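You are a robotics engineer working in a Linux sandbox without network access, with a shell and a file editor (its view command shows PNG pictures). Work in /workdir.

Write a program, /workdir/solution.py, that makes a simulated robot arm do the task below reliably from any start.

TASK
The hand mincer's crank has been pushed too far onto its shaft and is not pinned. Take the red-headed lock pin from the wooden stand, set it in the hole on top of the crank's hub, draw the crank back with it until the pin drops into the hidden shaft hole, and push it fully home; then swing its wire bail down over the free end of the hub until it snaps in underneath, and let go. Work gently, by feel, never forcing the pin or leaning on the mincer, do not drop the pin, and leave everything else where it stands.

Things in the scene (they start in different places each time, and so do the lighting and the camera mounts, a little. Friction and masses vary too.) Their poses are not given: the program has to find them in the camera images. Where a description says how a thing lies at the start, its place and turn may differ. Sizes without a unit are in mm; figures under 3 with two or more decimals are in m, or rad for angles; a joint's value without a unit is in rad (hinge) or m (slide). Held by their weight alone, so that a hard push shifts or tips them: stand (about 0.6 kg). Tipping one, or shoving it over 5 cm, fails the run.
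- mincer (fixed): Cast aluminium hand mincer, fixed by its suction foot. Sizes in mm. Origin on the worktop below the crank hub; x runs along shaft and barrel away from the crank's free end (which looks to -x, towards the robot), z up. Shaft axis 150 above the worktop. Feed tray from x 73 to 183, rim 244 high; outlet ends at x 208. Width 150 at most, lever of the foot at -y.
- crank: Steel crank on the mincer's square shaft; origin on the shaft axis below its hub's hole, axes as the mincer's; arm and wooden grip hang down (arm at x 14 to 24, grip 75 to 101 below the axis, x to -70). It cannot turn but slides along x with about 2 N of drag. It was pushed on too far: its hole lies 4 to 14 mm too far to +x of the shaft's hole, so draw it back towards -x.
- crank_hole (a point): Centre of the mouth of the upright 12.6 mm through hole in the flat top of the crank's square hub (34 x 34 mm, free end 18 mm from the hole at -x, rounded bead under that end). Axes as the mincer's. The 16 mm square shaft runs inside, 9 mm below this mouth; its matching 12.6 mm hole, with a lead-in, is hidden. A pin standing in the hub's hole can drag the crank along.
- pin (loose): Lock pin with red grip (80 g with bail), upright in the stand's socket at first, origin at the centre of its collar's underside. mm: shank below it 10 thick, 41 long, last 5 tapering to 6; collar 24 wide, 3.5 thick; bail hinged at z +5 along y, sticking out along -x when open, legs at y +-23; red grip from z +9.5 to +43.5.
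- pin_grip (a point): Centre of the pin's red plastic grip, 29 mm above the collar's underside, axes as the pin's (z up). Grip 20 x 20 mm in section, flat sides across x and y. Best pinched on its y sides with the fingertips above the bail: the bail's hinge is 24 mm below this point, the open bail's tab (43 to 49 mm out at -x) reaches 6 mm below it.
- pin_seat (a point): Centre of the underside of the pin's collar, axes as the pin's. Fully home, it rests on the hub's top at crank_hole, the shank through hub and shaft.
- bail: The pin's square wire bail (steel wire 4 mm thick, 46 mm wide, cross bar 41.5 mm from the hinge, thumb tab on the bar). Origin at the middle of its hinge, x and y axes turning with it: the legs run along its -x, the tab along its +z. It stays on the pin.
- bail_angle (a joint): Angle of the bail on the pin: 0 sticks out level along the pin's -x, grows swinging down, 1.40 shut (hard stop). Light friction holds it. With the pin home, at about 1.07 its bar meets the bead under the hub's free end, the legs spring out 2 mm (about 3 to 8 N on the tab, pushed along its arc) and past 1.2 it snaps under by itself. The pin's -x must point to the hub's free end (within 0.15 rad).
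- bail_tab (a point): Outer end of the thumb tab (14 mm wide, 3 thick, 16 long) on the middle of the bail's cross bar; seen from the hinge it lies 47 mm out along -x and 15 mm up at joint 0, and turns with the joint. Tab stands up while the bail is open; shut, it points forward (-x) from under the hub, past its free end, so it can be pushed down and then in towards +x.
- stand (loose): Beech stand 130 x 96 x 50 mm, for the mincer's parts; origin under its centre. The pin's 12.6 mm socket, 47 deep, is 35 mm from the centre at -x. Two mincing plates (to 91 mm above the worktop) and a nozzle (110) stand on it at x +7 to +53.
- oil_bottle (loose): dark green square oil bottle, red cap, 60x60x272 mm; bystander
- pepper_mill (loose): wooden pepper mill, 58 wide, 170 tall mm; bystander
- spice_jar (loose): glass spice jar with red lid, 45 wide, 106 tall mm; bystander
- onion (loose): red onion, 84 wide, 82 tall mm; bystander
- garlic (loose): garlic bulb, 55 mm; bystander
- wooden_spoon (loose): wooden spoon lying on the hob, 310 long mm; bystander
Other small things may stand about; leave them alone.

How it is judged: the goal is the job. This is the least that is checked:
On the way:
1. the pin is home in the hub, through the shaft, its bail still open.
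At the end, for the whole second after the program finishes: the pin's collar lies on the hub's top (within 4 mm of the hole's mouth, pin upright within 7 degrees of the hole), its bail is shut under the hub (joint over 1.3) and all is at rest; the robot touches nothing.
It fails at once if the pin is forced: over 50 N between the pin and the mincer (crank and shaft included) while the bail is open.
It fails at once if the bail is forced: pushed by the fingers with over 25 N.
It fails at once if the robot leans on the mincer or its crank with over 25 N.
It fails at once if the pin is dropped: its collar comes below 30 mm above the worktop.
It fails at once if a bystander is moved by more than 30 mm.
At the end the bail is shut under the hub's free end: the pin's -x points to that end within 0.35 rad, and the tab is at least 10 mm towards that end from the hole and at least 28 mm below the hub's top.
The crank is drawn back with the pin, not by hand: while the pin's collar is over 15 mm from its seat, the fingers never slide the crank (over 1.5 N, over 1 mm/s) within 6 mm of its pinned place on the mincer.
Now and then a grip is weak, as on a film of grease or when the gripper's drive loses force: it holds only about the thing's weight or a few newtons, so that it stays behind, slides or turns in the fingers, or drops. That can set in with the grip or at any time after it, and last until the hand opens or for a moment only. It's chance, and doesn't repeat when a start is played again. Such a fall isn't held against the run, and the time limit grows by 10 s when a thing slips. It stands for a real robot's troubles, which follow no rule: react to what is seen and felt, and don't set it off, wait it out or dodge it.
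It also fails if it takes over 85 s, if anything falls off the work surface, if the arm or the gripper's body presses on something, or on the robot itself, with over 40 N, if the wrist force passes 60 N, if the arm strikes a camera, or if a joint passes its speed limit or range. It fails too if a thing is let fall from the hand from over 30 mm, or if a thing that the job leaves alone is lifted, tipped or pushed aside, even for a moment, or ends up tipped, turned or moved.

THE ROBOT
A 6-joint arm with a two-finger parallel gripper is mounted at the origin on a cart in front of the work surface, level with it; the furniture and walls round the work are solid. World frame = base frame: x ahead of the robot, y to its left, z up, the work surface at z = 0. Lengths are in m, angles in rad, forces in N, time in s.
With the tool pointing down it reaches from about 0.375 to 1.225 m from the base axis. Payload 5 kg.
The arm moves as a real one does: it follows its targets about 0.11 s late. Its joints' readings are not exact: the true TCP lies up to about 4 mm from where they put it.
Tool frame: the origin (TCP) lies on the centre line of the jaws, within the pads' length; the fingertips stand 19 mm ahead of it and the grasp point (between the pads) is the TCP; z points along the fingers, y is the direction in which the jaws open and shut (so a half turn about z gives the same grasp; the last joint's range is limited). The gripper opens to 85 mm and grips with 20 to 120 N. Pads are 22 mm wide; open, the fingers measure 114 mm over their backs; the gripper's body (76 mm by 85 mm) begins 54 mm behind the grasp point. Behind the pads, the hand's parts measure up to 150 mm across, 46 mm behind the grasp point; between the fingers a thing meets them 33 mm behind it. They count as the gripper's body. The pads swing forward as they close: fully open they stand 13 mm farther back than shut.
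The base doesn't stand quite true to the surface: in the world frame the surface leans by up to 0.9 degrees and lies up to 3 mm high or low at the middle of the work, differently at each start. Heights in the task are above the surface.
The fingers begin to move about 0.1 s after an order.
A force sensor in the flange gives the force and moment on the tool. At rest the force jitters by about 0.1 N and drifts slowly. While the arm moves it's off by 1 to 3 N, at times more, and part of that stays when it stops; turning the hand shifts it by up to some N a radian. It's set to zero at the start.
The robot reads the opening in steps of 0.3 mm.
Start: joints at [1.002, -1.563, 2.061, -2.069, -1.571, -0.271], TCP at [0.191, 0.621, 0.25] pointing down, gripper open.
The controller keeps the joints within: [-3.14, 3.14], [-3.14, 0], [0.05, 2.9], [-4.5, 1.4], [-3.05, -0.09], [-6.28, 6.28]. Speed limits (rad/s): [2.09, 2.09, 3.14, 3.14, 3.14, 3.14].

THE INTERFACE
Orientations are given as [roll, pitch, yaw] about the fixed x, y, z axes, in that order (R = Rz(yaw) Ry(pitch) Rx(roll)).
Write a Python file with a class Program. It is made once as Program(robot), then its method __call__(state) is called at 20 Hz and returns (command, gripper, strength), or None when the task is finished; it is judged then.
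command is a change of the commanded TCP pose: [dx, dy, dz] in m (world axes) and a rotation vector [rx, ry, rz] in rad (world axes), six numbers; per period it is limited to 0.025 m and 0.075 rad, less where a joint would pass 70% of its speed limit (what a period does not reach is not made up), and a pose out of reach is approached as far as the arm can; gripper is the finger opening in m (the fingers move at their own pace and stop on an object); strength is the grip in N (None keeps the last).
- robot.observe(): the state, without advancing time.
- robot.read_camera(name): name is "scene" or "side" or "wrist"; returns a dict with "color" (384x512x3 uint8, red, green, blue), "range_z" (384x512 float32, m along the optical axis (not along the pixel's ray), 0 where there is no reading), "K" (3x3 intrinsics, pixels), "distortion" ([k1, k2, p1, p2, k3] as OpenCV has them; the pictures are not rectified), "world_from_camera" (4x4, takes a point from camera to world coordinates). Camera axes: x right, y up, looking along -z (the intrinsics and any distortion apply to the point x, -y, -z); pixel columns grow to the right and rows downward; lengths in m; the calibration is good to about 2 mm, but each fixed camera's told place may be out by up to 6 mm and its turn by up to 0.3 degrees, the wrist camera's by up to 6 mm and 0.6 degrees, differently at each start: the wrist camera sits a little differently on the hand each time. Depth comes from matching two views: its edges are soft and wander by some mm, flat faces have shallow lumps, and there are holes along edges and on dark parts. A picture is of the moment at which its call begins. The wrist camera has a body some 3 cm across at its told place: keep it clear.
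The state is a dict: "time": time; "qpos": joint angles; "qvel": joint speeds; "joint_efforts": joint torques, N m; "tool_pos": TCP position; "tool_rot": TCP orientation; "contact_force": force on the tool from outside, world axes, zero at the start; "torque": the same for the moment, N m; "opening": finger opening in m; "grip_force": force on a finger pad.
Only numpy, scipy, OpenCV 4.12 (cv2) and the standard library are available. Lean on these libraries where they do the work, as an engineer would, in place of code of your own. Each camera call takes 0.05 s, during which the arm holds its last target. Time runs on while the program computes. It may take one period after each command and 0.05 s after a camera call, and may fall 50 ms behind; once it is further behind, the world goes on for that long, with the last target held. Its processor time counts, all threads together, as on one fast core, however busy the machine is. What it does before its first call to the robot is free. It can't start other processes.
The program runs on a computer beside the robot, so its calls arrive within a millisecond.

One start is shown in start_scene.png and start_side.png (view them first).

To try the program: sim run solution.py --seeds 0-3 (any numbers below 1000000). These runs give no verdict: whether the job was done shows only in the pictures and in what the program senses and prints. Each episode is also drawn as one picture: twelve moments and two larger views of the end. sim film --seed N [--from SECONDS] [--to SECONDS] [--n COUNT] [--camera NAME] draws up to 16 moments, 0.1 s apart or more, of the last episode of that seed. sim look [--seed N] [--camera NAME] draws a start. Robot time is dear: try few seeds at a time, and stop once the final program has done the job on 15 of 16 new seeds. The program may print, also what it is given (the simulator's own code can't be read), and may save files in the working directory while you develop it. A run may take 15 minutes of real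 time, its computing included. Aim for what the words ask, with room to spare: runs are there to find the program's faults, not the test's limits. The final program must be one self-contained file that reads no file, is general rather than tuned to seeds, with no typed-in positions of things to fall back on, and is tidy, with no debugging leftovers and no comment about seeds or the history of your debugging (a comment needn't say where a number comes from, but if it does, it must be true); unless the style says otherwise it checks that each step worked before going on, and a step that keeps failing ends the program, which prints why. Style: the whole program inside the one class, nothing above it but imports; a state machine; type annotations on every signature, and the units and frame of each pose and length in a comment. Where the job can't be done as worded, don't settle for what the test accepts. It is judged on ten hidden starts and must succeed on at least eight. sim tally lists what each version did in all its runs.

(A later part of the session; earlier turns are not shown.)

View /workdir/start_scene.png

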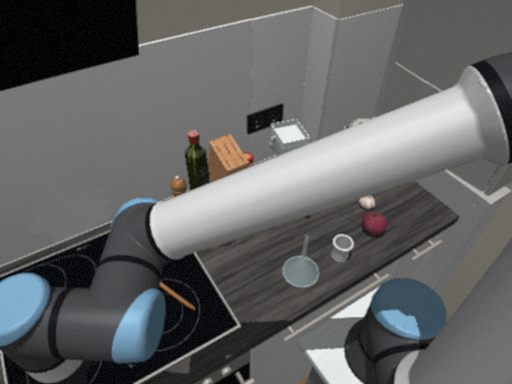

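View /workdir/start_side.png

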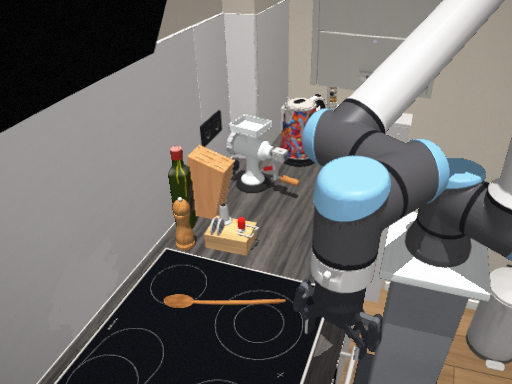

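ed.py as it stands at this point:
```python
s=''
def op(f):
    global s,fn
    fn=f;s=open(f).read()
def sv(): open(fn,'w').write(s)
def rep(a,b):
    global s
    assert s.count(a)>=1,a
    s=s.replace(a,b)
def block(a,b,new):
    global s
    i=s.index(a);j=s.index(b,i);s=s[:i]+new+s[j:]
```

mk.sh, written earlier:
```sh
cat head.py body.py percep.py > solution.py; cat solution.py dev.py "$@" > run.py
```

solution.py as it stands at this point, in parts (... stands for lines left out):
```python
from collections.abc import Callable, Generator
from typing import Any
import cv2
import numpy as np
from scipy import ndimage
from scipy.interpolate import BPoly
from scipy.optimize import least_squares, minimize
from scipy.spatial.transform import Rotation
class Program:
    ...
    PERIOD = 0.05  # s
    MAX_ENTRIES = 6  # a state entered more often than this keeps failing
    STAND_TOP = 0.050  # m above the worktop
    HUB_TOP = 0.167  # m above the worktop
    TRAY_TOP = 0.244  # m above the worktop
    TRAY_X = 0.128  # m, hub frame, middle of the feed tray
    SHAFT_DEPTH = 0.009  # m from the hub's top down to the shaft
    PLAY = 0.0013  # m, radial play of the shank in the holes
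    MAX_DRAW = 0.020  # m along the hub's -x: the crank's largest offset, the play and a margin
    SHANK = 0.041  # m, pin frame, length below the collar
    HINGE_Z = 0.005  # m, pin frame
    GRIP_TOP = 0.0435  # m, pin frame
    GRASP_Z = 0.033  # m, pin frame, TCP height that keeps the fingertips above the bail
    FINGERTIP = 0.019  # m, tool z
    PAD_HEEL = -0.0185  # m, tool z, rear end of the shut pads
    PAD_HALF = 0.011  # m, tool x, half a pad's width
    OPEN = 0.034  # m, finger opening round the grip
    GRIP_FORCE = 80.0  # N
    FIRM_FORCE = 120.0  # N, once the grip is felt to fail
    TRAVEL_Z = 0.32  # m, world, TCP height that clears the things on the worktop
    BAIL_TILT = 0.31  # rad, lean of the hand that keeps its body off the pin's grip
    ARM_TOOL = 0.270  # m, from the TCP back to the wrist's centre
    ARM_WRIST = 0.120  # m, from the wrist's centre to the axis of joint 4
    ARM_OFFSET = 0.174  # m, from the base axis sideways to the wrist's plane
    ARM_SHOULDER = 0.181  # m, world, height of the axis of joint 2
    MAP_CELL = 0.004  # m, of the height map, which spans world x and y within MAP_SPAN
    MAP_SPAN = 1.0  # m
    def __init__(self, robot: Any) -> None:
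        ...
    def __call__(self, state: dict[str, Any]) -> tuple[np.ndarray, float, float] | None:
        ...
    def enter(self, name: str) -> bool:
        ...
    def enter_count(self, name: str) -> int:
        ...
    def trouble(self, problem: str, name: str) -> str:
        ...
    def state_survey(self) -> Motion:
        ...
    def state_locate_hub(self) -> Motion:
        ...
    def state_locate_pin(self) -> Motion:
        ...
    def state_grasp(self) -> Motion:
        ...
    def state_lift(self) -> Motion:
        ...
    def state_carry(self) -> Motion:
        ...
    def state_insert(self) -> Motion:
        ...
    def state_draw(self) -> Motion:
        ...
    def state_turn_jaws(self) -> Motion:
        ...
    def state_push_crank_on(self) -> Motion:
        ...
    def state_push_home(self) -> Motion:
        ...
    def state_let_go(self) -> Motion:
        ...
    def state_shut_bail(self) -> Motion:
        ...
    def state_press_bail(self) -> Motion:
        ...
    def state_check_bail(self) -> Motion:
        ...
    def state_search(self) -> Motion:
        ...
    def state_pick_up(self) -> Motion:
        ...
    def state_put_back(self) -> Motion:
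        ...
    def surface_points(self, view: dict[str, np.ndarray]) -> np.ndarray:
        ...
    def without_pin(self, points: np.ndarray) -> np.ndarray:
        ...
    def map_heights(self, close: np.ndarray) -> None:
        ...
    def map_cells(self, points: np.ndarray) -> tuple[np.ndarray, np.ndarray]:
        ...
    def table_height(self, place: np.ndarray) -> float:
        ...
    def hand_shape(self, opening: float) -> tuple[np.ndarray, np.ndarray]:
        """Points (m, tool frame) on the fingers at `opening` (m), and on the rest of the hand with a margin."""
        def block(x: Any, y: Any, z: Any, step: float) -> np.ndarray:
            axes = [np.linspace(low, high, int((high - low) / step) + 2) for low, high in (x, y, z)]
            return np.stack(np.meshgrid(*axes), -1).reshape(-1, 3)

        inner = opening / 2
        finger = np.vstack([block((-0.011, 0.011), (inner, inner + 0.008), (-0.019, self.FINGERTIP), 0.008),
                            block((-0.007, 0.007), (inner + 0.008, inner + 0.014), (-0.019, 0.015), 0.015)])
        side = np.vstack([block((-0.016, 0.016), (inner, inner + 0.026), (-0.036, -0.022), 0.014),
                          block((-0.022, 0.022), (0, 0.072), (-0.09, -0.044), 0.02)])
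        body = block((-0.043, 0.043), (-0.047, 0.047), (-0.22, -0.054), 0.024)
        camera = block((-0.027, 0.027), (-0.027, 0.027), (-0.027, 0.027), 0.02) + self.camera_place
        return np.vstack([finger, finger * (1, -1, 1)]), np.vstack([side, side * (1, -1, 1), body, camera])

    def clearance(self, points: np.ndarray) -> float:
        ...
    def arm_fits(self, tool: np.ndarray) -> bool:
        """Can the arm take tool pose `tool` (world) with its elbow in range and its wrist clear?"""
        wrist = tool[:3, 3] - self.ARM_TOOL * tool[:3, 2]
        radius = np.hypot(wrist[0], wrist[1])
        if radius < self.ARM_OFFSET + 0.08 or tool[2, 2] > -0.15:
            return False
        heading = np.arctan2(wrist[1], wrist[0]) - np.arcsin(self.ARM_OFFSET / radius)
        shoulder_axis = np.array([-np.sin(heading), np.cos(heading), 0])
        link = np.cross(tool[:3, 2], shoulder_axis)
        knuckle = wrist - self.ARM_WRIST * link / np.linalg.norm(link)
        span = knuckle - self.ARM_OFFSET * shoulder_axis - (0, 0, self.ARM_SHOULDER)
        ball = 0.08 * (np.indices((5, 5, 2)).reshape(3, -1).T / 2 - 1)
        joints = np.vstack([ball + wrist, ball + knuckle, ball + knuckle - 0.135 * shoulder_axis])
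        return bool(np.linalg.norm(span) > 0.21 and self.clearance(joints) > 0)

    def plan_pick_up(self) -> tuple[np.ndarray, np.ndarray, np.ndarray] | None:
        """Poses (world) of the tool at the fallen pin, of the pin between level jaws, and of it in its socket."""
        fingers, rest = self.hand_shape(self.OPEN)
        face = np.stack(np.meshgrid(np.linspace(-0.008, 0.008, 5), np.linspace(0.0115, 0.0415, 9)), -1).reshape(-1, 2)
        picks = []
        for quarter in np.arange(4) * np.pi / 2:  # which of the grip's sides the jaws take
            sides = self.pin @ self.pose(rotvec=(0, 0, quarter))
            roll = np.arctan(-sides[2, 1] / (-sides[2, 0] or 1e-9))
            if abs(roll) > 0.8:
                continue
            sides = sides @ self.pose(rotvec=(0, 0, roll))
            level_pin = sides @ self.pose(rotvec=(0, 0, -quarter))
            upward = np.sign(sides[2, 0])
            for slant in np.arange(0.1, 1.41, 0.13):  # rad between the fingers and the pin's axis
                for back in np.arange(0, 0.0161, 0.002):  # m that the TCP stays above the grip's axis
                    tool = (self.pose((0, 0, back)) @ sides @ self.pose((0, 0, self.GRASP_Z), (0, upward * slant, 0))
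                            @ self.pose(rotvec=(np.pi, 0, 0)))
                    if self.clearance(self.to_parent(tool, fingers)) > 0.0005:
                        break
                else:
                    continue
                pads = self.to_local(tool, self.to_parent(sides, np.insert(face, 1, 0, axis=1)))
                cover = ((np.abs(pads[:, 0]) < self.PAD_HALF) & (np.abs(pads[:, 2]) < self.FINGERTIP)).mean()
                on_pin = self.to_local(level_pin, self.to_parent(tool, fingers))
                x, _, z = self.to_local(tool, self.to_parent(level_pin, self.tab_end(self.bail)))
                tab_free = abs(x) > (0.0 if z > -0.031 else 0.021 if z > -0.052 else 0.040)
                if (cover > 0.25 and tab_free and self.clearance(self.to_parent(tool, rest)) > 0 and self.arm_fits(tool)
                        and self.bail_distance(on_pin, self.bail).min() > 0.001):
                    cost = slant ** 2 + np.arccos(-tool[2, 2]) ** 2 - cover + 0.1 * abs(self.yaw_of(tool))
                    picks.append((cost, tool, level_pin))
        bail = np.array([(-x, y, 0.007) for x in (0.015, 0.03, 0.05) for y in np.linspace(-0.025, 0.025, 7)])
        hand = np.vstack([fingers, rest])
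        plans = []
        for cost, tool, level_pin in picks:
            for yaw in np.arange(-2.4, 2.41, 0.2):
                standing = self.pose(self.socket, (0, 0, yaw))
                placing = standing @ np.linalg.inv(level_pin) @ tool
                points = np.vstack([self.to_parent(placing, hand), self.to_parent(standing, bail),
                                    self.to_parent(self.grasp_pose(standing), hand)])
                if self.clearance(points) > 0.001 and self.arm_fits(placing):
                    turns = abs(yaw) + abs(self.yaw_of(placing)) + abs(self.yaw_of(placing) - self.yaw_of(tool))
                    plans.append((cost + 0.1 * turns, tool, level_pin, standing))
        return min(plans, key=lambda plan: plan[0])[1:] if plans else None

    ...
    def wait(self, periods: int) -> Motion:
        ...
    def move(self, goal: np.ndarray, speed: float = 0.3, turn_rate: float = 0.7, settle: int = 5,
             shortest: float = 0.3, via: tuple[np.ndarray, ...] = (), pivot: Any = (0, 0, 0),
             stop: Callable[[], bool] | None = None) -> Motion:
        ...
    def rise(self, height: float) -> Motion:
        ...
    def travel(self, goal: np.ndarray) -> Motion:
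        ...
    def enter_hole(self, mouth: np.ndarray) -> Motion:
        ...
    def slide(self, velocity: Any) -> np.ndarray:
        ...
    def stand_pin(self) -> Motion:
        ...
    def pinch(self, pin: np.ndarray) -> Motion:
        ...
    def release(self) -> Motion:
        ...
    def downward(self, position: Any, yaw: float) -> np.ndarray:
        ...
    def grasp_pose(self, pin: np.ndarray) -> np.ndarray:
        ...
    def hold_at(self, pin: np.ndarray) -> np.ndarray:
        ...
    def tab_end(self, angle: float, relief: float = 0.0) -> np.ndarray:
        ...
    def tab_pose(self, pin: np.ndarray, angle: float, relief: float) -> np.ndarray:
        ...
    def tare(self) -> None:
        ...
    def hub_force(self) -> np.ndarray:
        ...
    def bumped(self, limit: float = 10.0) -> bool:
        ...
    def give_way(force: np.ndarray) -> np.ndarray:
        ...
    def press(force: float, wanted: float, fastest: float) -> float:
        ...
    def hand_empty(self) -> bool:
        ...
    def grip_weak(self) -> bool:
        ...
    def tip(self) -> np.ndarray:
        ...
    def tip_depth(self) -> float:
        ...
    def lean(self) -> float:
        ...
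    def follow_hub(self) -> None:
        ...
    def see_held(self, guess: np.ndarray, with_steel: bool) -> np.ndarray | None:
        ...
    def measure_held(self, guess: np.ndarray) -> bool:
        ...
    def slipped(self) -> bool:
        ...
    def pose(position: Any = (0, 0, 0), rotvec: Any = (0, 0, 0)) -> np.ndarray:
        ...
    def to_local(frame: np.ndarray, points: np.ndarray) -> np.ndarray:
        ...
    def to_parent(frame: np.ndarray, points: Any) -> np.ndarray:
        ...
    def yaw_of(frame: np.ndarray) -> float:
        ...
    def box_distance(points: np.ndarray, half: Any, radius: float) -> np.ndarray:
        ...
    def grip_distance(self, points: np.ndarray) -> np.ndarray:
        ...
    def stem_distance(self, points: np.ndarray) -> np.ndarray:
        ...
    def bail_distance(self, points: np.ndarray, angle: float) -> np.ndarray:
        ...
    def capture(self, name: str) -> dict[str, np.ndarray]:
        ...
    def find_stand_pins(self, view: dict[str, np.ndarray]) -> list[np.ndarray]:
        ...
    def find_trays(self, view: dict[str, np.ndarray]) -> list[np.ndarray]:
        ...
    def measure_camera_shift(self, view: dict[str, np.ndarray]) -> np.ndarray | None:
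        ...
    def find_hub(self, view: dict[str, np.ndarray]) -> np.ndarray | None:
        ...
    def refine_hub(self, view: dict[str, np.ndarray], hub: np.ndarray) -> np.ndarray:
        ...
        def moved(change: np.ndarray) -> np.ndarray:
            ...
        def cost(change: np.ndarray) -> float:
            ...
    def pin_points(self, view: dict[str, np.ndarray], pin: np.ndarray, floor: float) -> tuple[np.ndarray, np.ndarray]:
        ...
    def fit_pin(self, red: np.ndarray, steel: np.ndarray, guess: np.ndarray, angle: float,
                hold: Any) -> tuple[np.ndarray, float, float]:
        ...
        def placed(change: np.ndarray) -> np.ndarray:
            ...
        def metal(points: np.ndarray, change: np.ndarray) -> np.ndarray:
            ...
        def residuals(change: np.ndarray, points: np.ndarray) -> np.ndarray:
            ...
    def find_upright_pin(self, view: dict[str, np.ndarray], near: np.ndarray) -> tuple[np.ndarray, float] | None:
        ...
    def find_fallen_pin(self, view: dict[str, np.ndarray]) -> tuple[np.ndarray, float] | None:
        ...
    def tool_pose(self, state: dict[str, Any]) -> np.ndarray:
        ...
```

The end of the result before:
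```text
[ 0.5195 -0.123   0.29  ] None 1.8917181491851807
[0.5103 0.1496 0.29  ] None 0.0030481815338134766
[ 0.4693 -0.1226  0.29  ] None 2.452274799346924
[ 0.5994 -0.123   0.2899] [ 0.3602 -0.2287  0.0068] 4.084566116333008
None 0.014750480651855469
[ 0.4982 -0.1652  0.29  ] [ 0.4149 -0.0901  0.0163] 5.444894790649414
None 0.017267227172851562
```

```bash
cd /workdir; cat > t7.py <<'E'
exec(open('t5.py').read())
import inspect,textwrap
src=open('solution.py').read();a=src.index('    def plan_pick_up');b=src.index('    # ------',a);f=textwrap.dedent(src[a:b])
f=f.replace("                if (cover >".replace('    ','',1),"            print(round(quarter,1),round(slant,2),back,round(cover,2),tab_free,round(x,3),round(z,3),round(self.clearance(self.to_parent(tool, rest)),3),self.arm_fits(tool),round(self.bail_distance(on_pin, self.bail).min(),4),tool[:3,2])\n            if (cover >")
f=f.replace("            else:\n                continue","            else:\n                print('low',round(quarter,1),round(slant,2),self.clearance(self.to_parent(tool, fingers)));continue")
f=f.replace("            if self.clearance(points)","            if DBG:print('   ',round(yaw,1),[round(self.clearance(x),3) for x in (self.to_parent(placing, hand), self.to_parent(standing, bail),self.to_parent(self.grasp_pose(standing), hand))],self.arm_fits(placing),placing[:3,2])\n            if self.clearance(points)")
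exec(f);DBG=int(sys.argv[1])
for fn in sys.argv[2:]:
    p,log,pics=setup(fn);seen=[p.surface_points(V(q)) for q in pics if q[3]=='search' and 'wrist' in q[1]]
    S=[q for q in pics if q[3]=='search']
    p.pin,p.bail=p.find_fallen_pin(V(S[-1])) or p.find_fallen_pin(V(S[-2]));p.map_heights(np.vstack(seen));print(p.pin,p.table_height(p.pin[:3,3]));print(plan_pick_up(p))
E
OMP_NUM_THREADS=1 python3 t7.py 0 d/r_1231942.pkl d/r_1665398.pkl
```

```text
[[-0.0534  0.2858  0.9568  0.3602]
 [ 0.0561  0.9575 -0.2829 -0.2287]
 [-0.997   0.0386 -0.0671  0.0068]
 [ 0.      0.      0.      1.    ]] -0.0037620670879211504
low 0.0 0.1 -0.019382996520912618
low 0.0 0.23 -0.018105090114456185
low 0.0 0.36 -0.02721153685965022
low 0.0 0.49 -0.020966014304949723
low 0.0 0.62 -0.02226110425254856
low 0.0 0.75 -0.01963614055973424
low 0.0 0.88 -0.014847431267037817
low 0.0 1.01 -0.01679187288149572
low 0.0 1.14 -0.019203787421462455
low 0.0 1.27 -0.027657457711305122
low 0.0 1.4 -0.02135455337441164
low 3.1 0.1 -0.019382996520912618
low 3.1 0.23 -0.018105090114456185
low 3.1 0.36 -0.027211536859650224
low 3.1 0.49 -0.02096601430494973
low 3.1 0.62 -0.022261104252548562
low 3.1 0.75 -0.01963614055973425
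low 3.1 0.88 -0.014847431267037822
low 3.1 1.01 -0.016791872881495726
low 3.1 1.14 -0.019203787421462462
low 3.1 1.27 -0.027657457711305133
low 3.1 1.4 -0.021354553374411646
None
[[ 0.1528  0.9319 -0.3291  0.4149]
 [-0.0235 -0.3294 -0.9439 -0.0901]
 [-0.988   0.152  -0.0284  0.0163]
 [ 0.      0.      0.      1.    ]] 0.00547234696104687
0.0 0.1 0.006 0.71 True -0.045 0.019 -0.145 False 0.0073 [ 0.3283  0.9418 -0.0715]
0.0 0.23 0.008 0.6 True -0.045 0.013 -0.128 False 0.0079 [ 0.3225  0.9251 -0.2002]
0.0 0.36 0.01 0.53 True -0.045 0.008 -0.11 False 0.0071 [ 0.3113  0.8928 -0.3255]
0.0 0.49 0.012 0.42 True -0.044 0.003 -0.096 True 0.0066 [ 0.2947  0.8455 -0.4453]
0.0 0.62 0.014 0.38 True -0.042 -0.002 -0.077 True 0.0064 [ 0.2733  0.7838 -0.5576]
0.0 0.75 0.014 0.4 True -0.041 -0.007 -0.059 True 0.0063 [ 0.2471  0.7089 -0.6606]
0.0 0.88 0.016 0.36 True -0.039 -0.011 -0.037 True 0.0068 [ 0.2169  0.6221 -0.7523]
0.0 1.01 0.016 0.4 True -0.037 -0.016 -0.025 True 0.0074 [ 0.1829  0.5248 -0.8314]
0.0 1.14 0.014 0.49 True -0.036 -0.022 -0.02 True 0.0078 [ 0.1459  0.4186 -0.8964]
0.0 1.27 0.014 0.49 True -0.033 -0.027 -0.016 True 0.0095 [ 0.1064  0.3053 -0.9463]
0.0 1.4 0.012 0.56 True -0.029 -0.033 -0.008 True 0.0124 [ 0.0652  0.1869 -0.9802]
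3.1 0.1 0.006 0.71 True 0.045 0.019 -0.08 False 0.0073 [ 0.3283  0.9418 -0.0715]
3.1 0.23 0.008 0.6 True 0.045 0.013 -0.067 False 0.0079 [ 0.3225  0.9251 -0.2002]
3.1 0.36 0.01 0.53 True 0.045 0.008 -0.057 False 0.0071 [ 0.3113  0.8928 -0.3255]
3.1 0.49 0.012 0.42 True 0.044 0.003 -0.051 True 0.0066 [ 0.2947  0.8455 -0.4453]
3.1 0.62 0.014 0.38 True 0.042 -0.002 -0.046 True 0.0064 [ 0.2733  0.7838 -0.5576]
3.1 0.75 0.014 0.4 True 0.041 -0.007 -0.042 True 0.0063 [ 0.2471  0.7089 -0.6606]
3.1 0.88 0.016 0.36 True 0.039 -0.011 -0.037 True 0.0068 [ 0.2169  0.6221 -0.7523]
3.1 1.01 0.016 0.4 True 0.037 -0.016 -0.025 True 0.0074 [ 0.1829  0.5248 -0.8314]
3.1 1.14 0.014 0.49 True 0.036 -0.022 -0.02 True 0.0078 [ 0.1459  0.4186 -0.8964]
3.1 1.27 0.014 0.49 True 0.033 -0.027 -0.016 True 0.0095 [ 0.1064  0.3053 -0.9463]
3.1 1.4 0.012 0.56 True 0.029 -0.033 -0.008 True 0.0124 [ 0.0652  0.1869 -0.9802]
None
```

```bash
cd /workdir; python3 - <<'E'
from ed import *
op('body.py')
rep("np.arange(0.1, 1.41, 0.13):  # rad","np.arange(0.13, 1.6, 0.12):  # rad")
rep("tool[2, 2] > -0.15","tool[2, 2] > 0.01")
rep('''                          block((-0.022, 0.022), (0, 0.072), (-0.09, -0.044), 0.02)])''','''                          block((-0.020, 0.020), (0, 0.045), (-0.06, -0.040), 0.02),
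                          block((-0.014, 0.014), (0.045, 0.067), (-0.09, -0.048), 0.02)])''')
rep("block((-0.016, 0.016), (inner, inner + 0.026)","block((-0.014, 0.014), (inner, inner + 0.024)")
rep("block((-0.043, 0.043), (-0.047, 0.047)","block((-0.040, 0.040), (-0.044, 0.044)")
rep("ball = 0.08 * (np.indices((5, 5, 2)).reshape(3, -1).T / 2 - 1)","ball = (np.indices((5, 5, 1)).reshape(3, -1).T / 2 - 1) * (0.08, 0.08, 0.065)")
rep("        knuckle = wrist - self.ARM_WRIST * link","        if np.linalg.norm(link) < 0.3:  # too near the wrist's singularity\n            return False\n        knuckle = wrist - self.ARM_WRIST * link")
sv()
E
sh mk.sh;  OMP_NUM_THREADS=1 python3 t7.py 1 d/r_1665398.pkl | tail -62 | cut -c1-150; time sim run run.py --seeds 10-17 | grep -v -e '-> locate_hub' -e 'locate_pin -> grasp' -e drawn
```

```text
3.1 0.37 0.01 0.53 True 0.045 0.008 -0.057 True 0.007 [ 0.3102  0.8897 -0.3349]
3.1 0.49 0.012 0.42 True 0.044 0.003 -0.05 True 0.0066 [ 0.2947  0.8455 -0.4453]
3.1 0.61 0.014 0.38 True 0.042 -0.001 -0.042 True 0.0065 [ 0.2751  0.789  -0.5493]
3.1 0.73 0.014 0.4 True 0.042 -0.006 -0.038 True 0.0063 [ 0.2514  0.7213 -0.6454]
3.1 0.85 0.016 0.33 True 0.039 -0.01 -0.031 True 0.0068 [ 0.2242  0.6431 -0.7322]
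3.1 0.97 0.016 0.38 True 0.038 -0.014 -0.026 True 0.0072 [ 0.1937  0.5557 -0.8085]
3.1 1.09 0.014 0.49 True 0.037 -0.02 -0.023 True 0.0073 [ 0.1605  0.4603 -0.8731]
3.1 1.21 0.014 0.49 True 0.034 -0.025 -0.018 True 0.0086 [ 0.1249  0.3583 -0.9252]
3.1 1.33 0.014 0.49 True 0.031 -0.029 -0.014 True 0.0105 [ 0.0876  0.2512 -0.964 ]
3.1 1.45 0.012 0.53 True 0.028 -0.034 -0.01 True 0.0135 [ 0.0489  0.1404 -0.9889]
3.1 1.57 0.012 0.53 True 0.023 -0.037 0.003 True 0.0147 [ 0.0096  0.0276 -0.9996]
    -2.4 [-0.041, 0.004, 0.011] False [-0.7374 -0.6755 -0.0008]
    -2.2 [-0.031, 0.004, 0.011] False [-0.5885 -0.8085 -0.0008]
    -2.0 [0.011, 0.004, 0.011] False [-0.4161 -0.9093 -0.0008]
    -1.8 [0.01, 0.004, 0.011] False [-0.2272 -0.9738 -0.0008]
    -1.6 [0.01, 0.004, 0.011] False [-0.0292 -0.9996 -0.0008]
    -1.4 [0.01, 0.004, 0.011] False [ 0.17   -0.9854 -0.0008]
    -1.2 [0.011, 0.004, 0.012] False [ 0.3624 -0.932  -0.0008]
    -1.0 [0.011, 0.004, 0.012] False [ 0.5403 -0.8415 -0.0008]
    -0.8 [0.011, 0.004, 0.012] False [ 0.6967 -0.7174 -0.0008]
    -0.6 [0.016, 0.004, 0.012] False [ 0.8253 -0.5646 -0.0008]
    -0.4 [0.016, 0.004, 0.012] False [ 0.9211 -0.3894 -0.0008]
    -0.2 [0.016, 0.004, 0.011] False [ 0.9801 -0.1987 -0.0008]
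    0.0 [0.016, 0.004, 0.011] False [ 1.      0.     -0.0008]
    0.2 [0.01, 0.004, 0.011] False [ 0.9801  0.1987 -0.0008]
    0.4 [0.01, 0.004, 0.011] False [ 0.9211  0.3894 -0.0008]
    0.6 [-0.042, 0.004, 0.011] False [ 0.8253  0.5646 -0.0008]
    0.8 [-0.042, 0.004, 0.011] False [ 0.6967  0.7174 -0.0008]
    1.0 [-0.036, 0.004, 0.011] False [ 0.5403  0.8415 -0.0008]
    1.2 [-0.003, 0.004, 0.011] False [ 0.3624  0.932  -0.0008]
    1.4 [-0.048, 0.005, 0.011] False [ 0.17    0.9854 -0.0008]
    1.6 [-0.049, -0.002, 0.011] False [-0.0292  0.9996 -0.0008]
    1.8 [-0.068, -0.054, 0.011] False [-0.2272  0.9738 -0.0008]
    2.0 [-0.069, -0.052, 0.012] False [-0.4161  0.9093 -0.0008]
    2.2 [-0.069, -0.052, 0.012] False [-0.5885  0.8085 -0.0008]
    2.4 [-0.147, -0.032, 0.012] False [-0.7374  0.6755 -0.0008]
    -2.4 [-0.041, 0.004, 0.011] False [-0.7374 -0.6755 -0.0008]
    -2.2 [-0.033, 0.004, 0.011] False [-0.5885 -0.8085 -0.0008]
    -2.0 [-0.034, 0.004, 0.011] False [-0.4161 -0.9093 -0.0008]
    -1.8 [-0.034, 0.004, 0.011] False [-0.2272 -0.9738 -0.0008]
    -1.6 [-0.034, 0.004, 0.011] False [-0.0292 -0.9996 -0.0008]
    -1.4 [-0.034, 0.004, 0.011] False [ 0.17   -0.9854 -0.0008]
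    -1.2 [-0.035, 0.004, 0.012] False [ 0.3624 -0.932  -0.0008]
    -1.0 [-0.035, 0.004, 0.012] False [ 0.5403 -0.8415 -0.0008]
    -0.8 [-0.035, 0.004, 0.012] False [ 0.6967 -0.7174 -0.0008]
    -0.6 [-0.035, 0.004, 0.012] False [ 0.8253 -0.5646 -0.0008]
    -0.4 [-0.03, 0.004, 0.012] False [ 0.9211 -0.3894 -0.0008]
    -0.2 [-0.033, 0.004, 0.011] False [ 0.9801 -0.1987 -0.0008]
    0.0 [-0.032, 0.004, 0.011] False [ 1.      0.     -0.0008]
    0.2 [-0.032, 0.004, 0.011] False [ 0.9801  0.1987 -0.0008]
    0.4 [-0.053, 0.004, 0.011] False [ 0.9211  0.3894 -0.0008]
    0.6 [-0.058, 0.004, 0.011] False [ 0.8253  0.5646 -0.0008]
    0.8 [-0.054, 0.004, 0.011] False [ 0.6967  0.7174 -0.0008]
    1.0 [-0.042, 0.004, 0.011] False [ 0.5403  0.8415 -0.0008]
    1.2 [-0.03, 0.004, 0.011] False [ 0.3624  0.932  -0.0008]
    1.4 [-0.048, 0.005, 0.011] False [ 0.17    0.9854 -0.0008]
    1.6 [-0.049, -0.002, 0.011] False [-0.0292  0.9996 -0.0008]
    1.8 [-0.068, -0.054, 0.011] False [-0.2272  0.9738 -0.0008]
    2.0 [-0.073, -0.052, 0.012] False [-0.4161  0.9093 -0.0008]
    2.2 [-0.075, -0.052, 0.012] False [-0.5885  0.8085 -0.0008]
    2.4 [-0.147, -0.032, 0.012] False [-0.7374  0.6755 -0.0008]
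None
seed 10: ran (38.8 s, 0.95 s of it while the program computed)
  peaks (forces smoothed over 0.04 s; joint_speed as a share of its limit): {'wrist_N': 38.98, 'joint_speed': 0.6}
  printed:
      [4.5] locate_hub -> locate_pin hub [ 0.4626 -0.1617  0.1679] -0.186 cam [ 3.2  4.3 -3.9]
      [8.5] grasp -> lift pin [0.4593 0.1444 0.0524] -0.121 -0.01 held [ 0.3 -0.6 33.1] -0.007 78
      [9.0] grip force 40.4 in lift
      [9.2] grip force 117.5 in lift
      [9.9] grip force 0.0 in lift
    10.1 s: the grip was weak when the pin was lifted; next: grasp
      [10.1] lift -> grasp 
      [12.0] grasp -> lift pin [0.4609 0.1439 0.0525] -0.142 0.01 held [ 0.2 -0.6 33.2] -0.006 78
      [12.1] grip force 77.9 in lift
      [12.6] lift -> carry 
      [15.0] carry -> insert  held [-0.1  0.3 33.4] 0.011 78
      [18.5] insert -> draw  tip [ 0.   0.  -9.2] Fmax 2.6
      [22.8] draw -> push_home  tip [ -7.1  -0.  -18.1] Fmax 5.0
      [25.3] push_home -> let_go  tip [ -7.4  -0.2 -41.1] Fmax 9.3
      [26.3] let_go -> shut_bail pin in hub [-0.7 -1.1  0. ] -0.0 0.0
      [32.4] shut_bail -> press_bail  Fmax 3.8
      [36.1] press_bail -> check_bail stop edge [-19.2   0.  -44.4] F 4.5
      [37.4] check_bail -> done pin in hub [ 0.5 -1.2 -0.6] -0.0 0.0
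    Done: the pin is home and its bail is shut.
      saved /workdir/d/r_1621522.pkl q3max 2.69
seed 11: ran (35.36 s, 0.61 s of it while the program computed)
  peaks (forces smoothed over 0.04 s; joint_speed as a share of its limit): {'wrist_N': 7.82, 'joint_speed': 0.6}
  printed:
      [4.4] locate_hub -> locate_pin hub [ 0.4687 -0.1724  0.1646] -0.241 cam [ 4.5 -0.9 -2.5]
      [8.3] grasp -> lift pin [0.4596 0.0641 0.0461] -0.114 -0.02 held [ 0.   1.  33.2] -0.01 78
      [8.9] lift -> carry 
      [11.1] carry -> insert  held [ 0.1  1.  33.3] -0.012 78
      [14.5] insert -> draw  tip [-0.   0.  -9.2] Fmax 1.7
      [19.3] draw -> push_home  tip [ -9.9  -0.  -18.3] Fmax 5.2
      [21.6] push_home -> let_go  tip [-10.2  -0.2 -41.3] Fmax 8.4
      [22.7] let_go -> shut_bail pin in hub [-1.3 -1.  -0.2] -0.021 -0.02
      [28.8] shut_bail -> press_bail  Fmax 3.5
      [32.7] press_bail -> check_bail stop edge [-18.5   0.1 -44.3] F 4.4
      [34.0] check_bail -> done pin in hub [-0.3 -1.2 -1. ] -0.02 -0.02
    Done: the pin is home and its bail is shut.
      saved /workdir/d/r_1728731.pkl q3max 2.69
seed 12: ran (33.95 s, 0.5 s of it while the program computed)
  peaks (forces smoothed over 0.04 s; joint_speed as a share of its limit): {'wrist_N': 9.31, 'joint_speed': 0.58}
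  printed:
      [3.9] locate_hub -> locate_pin hub [ 0.4458 -0.0994  0.1681] -0.162 cam [-2.2  1.1  2.5]
      [7.5] grasp -> lift pin [0.4791 0.0899 0.0498] 0.059 -0.12 held [ 0.  -0.6 33.3] -0.021 78
      [8.1] lift -> carry 
      [10.1] carry -> insert  held [-0.4 -0.6 33.2] -0.008 78
      [13.5] insert -> draw  tip [-0.   0.  -9.1] Fmax 2.2
      [17.6] draw -> push_home  tip [ -5.9  -0.  -18.3] Fmax 4.9
      [20.0] push_home -> let_go  tip [ -6.1  -0.2 -41.2] Fmax 10.5
      [21.0] let_go -> shut_bail pin in hub [-0.4 -1.5 -0.1] 0.002 -0.04
      [27.1] shut_bail -> press_bail  Fmax 3.0
      [31.0] press_bail -> check_bail stop edge [-19.3   0.  -44.2] F 5.2
      [32.3] check_bail -> done pin in hub [ 0.2 -1.  -0.7] 0.002 -0.04
    Done: the pin is home and its bail is shut.
      saved /workdir/d/r_998072.pkl q3max 2.74
seed 13: ran (34.47 s, 0.52 s of it while the program computed)
  peaks (forces smoothed over 0.04 s; joint_speed as a share of its limit): {'wrist_N': 7.63, 'joint_speed': 0.51}
  printed:
      [4.1] locate_hub -> locate_pin hub [ 0.5455 -0.1054  0.1659] -0.191 cam [ 0.  -2.3  1.7]
      [7.8] grasp -> lift pin [0.5707 0.1409 0.0496] 0.39 -0.05 held [ 0.1 -0.7 33.2] -0.021 78
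      [8.4] lift -> carry 
      [10.6] carry -> insert  held [-0.6 -0.2 33.2] 0.003 78
      [14.1] insert -> draw  tip [-0.   0.  -9.1] Fmax 3.4
      [18.5] draw -> push_home  tip [ -7.3  -0.1 -18.2] Fmax 5.5
      [20.9] push_home -> let_go  tip [ -7.5  -0.1 -41.1] Fmax 8.5
      [21.9] let_go -> shut_bail pin in hub [-0.4 -1.4  0.1] -0.004 -0.0
      [28.1] shut_bail -> press_bail  Fmax 4.1
      [31.7] press_bail -> check_bail stop edge [-20.2   0.  -44.4] F 5.4
      [33.0] check_bail -> done pin in hub [ 0.3 -1.2 -0.3] -0.004 -0.0
    Done: the pin is home and its bail is shut.
      saved /workdir/d/r_1059513.pkl q3max 2.60
seed 14: ran (34.43 s, 0.48 s of it while the program computed)
  peaks (forces smoothed over 0.04 s; joint_speed as a share of its limit): {'wrist_N': 7.64, 'joint_speed': 0.6}
  printed:
      [4.3] locate_hub -> locate_pin hub [ 0.4757 -0.2175  0.1677] 0.182 cam [ 2.5 -0.8 -0.3]
      [8.2] grasp -> lift pin [0.4748 0.0806 0.0488] 0.268 -0.06 held [ 0.  -0.6 33.2] -0.021 78
      [8.8] lift -> carry 
      [11.2] carry -> insert  held [-0.3 -0.5 33.2] -0.009 78
      [14.6] insert -> draw  tip [ 0. -0. -9.] Fmax 2.0
      [18.6] draw -> push_home  tip [ -6.1   0.  -18.2] Fmax 5.7
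      [20.7] push_home -> let_go  tip [ -6.5  -0.3 -41. ] Fmax 8.3
      [21.8] let_go -> shut_bail pin in hub [-0.4 -1.7 -0. ] -0.005 -0.04
      [27.9] shut_bail -> press_bail  Fmax 3.5
      [31.6] press_bail -> check_bail stop edge [-19.8   0.  -44.1] F 4.7
      [32.9] check_bail -> done pin in hub [-0.3 -1.2 -0. ] -0.005 -0.04
    Done: the pin is home and its bail is shut.
      saved /workdir/d/r_2180125.pkl q3max 2.58
seed 15: ran (34.68 s, 0.68 s of it while the program computed)
  peaks (forces smoothed over 0.04 s; joint_speed as a share of its limit): {'wrist_N': 9.06, 'joint_speed': 0.56}
  printed:
      [4.3] locate_hub -> locate_pin hub [ 0.5012 -0.1391  0.1619] -0.229 cam [-1.5  6.   2.8]
      [8.4] grasp -> lift pin [0.5095 0.081  0.0472] 0.76 -0.06 held [-0.   0.1 33.3] -0.012 78
      [9.1] lift -> carry 
      [11.1] carry -> insert  held [-0.1  0.7 33.2] -0.005 78
      [14.6] insert -> draw  tip [ 0.  -0.  -9.3] Fmax 3.9
      [18.3] draw -> push_home  tip [ -4.5  -0.2 -18.1] Fmax 4.2
      [20.4] push_home -> let_go  tip [ -4.4  -0.3 -41. ] Fmax 9.5
      [21.5] let_go -> shut_bail pin in hub [-0.5  1.5 -0.2] -0.027 -0.16
      [27.9] shut_bail -> press_bail  Fmax 3.3
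      [31.9] press_bail -> check_bail stop edge [-18.8   0.  -44.3] F 4.5
      [33.2] check_bail -> done pin in hub [-0.7 -1.7 -1.3] -0.027 -0.16
    Done: the pin is home and its bail is shut.
      saved /workdir/d/r_1396224.pkl q3max 2.65
seed 16: ran (35.82 s, 0.62 s of it while the program computed)
  peaks (forces smoothed over 0.04 s; joint_speed as a share of its limit): {'wrist_N': 8.81, 'joint_speed': 0.56}
  printed:
      [4.2] locate_hub -> locate_pin hub [ 0.505  -0.2042  0.1708] 0.114 cam [2.8 1.7 3. ]
      [8.1] grasp -> lift pin [0.5035 0.0787 0.0517] 0.025 -0.09 held [ 0.6  0.6 33.3] -0.029 78
      [8.7] lift -> carry 
      [11.0] carry -> insert  held [-0.1 -1.1 33.3] -0.008 78
      [14.6] insert -> draw  tip [-0.   0.  -9.2] Fmax 2.2
      [19.6] draw -> push_home  tip [-10.4  -0.1 -18. ] Fmax 5.5
      [22.1] push_home -> let_go  tip [-10.5  -0.4 -41.2] Fmax 10.1
      [23.2] let_go -> shut_bail pin in hub [-0.2  1.3 -0.2] -0.043 -0.03
      [29.3] shut_bail -> press_bail  Fmax 3.0
      [33.0] press_bail -> check_bail stop edge [-19.2   0.2 -44.3] F 5.0
      [34.3] check_bail -> done pin in hub [ 0.4 -1.8 -0.3] -0.043 -0.03
    Done: the pin is home and its bail is shut.
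      saved /workdir/d/r_2046987.pkl q3max 2.57
seed 17: ran (38.22 s, 0.67 s of it while the program computed)
  peaks (forces smoothed over 0.04 s; joint_speed as a share of its limit): {'wrist_N': 8.49, 'joint_speed': 0.6}
  printed:
      [4.1] locate_hub -> locate_pin hub [ 0.4702 -0.1485  0.1649] -0.252 cam [-3.7  1.7  2.9]
      [8.0] grasp -> lift pin [0.4549 0.1631 0.0512] 0.217 -0.05 held [ 1.1  0.7 33.3] -0.046 78
      [8.1] grip force 24.2 in lift
    9.6 s: the grip was weak when the pin was lifted; next: grasp
      [9.6] lift -> grasp 
      [11.4] grasp -> lift pin [0.455  0.1618 0.0512] 0.221 -0.05 held [ 1.4  0.2 33.4] -0.052 78
      [11.5] grip force 77.9 in lift
      [12.0] lift -> carry 
      [14.5] carry -> insert  held [ 0.7  1.1 33.3] -0.023 78
      [18.1] insert -> draw  tip [ 0.1 -0.  -9.3] Fmax 2.6
      [22.0] draw -> push_home  tip [ -5.2  -0.4 -18.4] Fmax 4.9
      [24.4] push_home -> let_go  tip [ -5.6  -0.5 -41.1] Fmax 9.6
      [25.4] let_go -> shut_bail pin in hub [-0.9  1.5 -0.1] 0.008 -0.03
      [31.5] shut_bail -> press_bail  Fmax 3.4
      [35.3] press_bail -> check_bail stop edge [-19.3   0.1 -44.2] F 5.0
      [36.6] check_bail -> done pin in hub [-0.6 -1.8 -0.7] 0.008 -0.03
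    Done: the pin is home and its bail is shut.
      saved /workdir/d/r_1489998.pkl q3max 2.69
8 run

real	5m15.737s
user	0m0.055s
sys	0m0.013s
```

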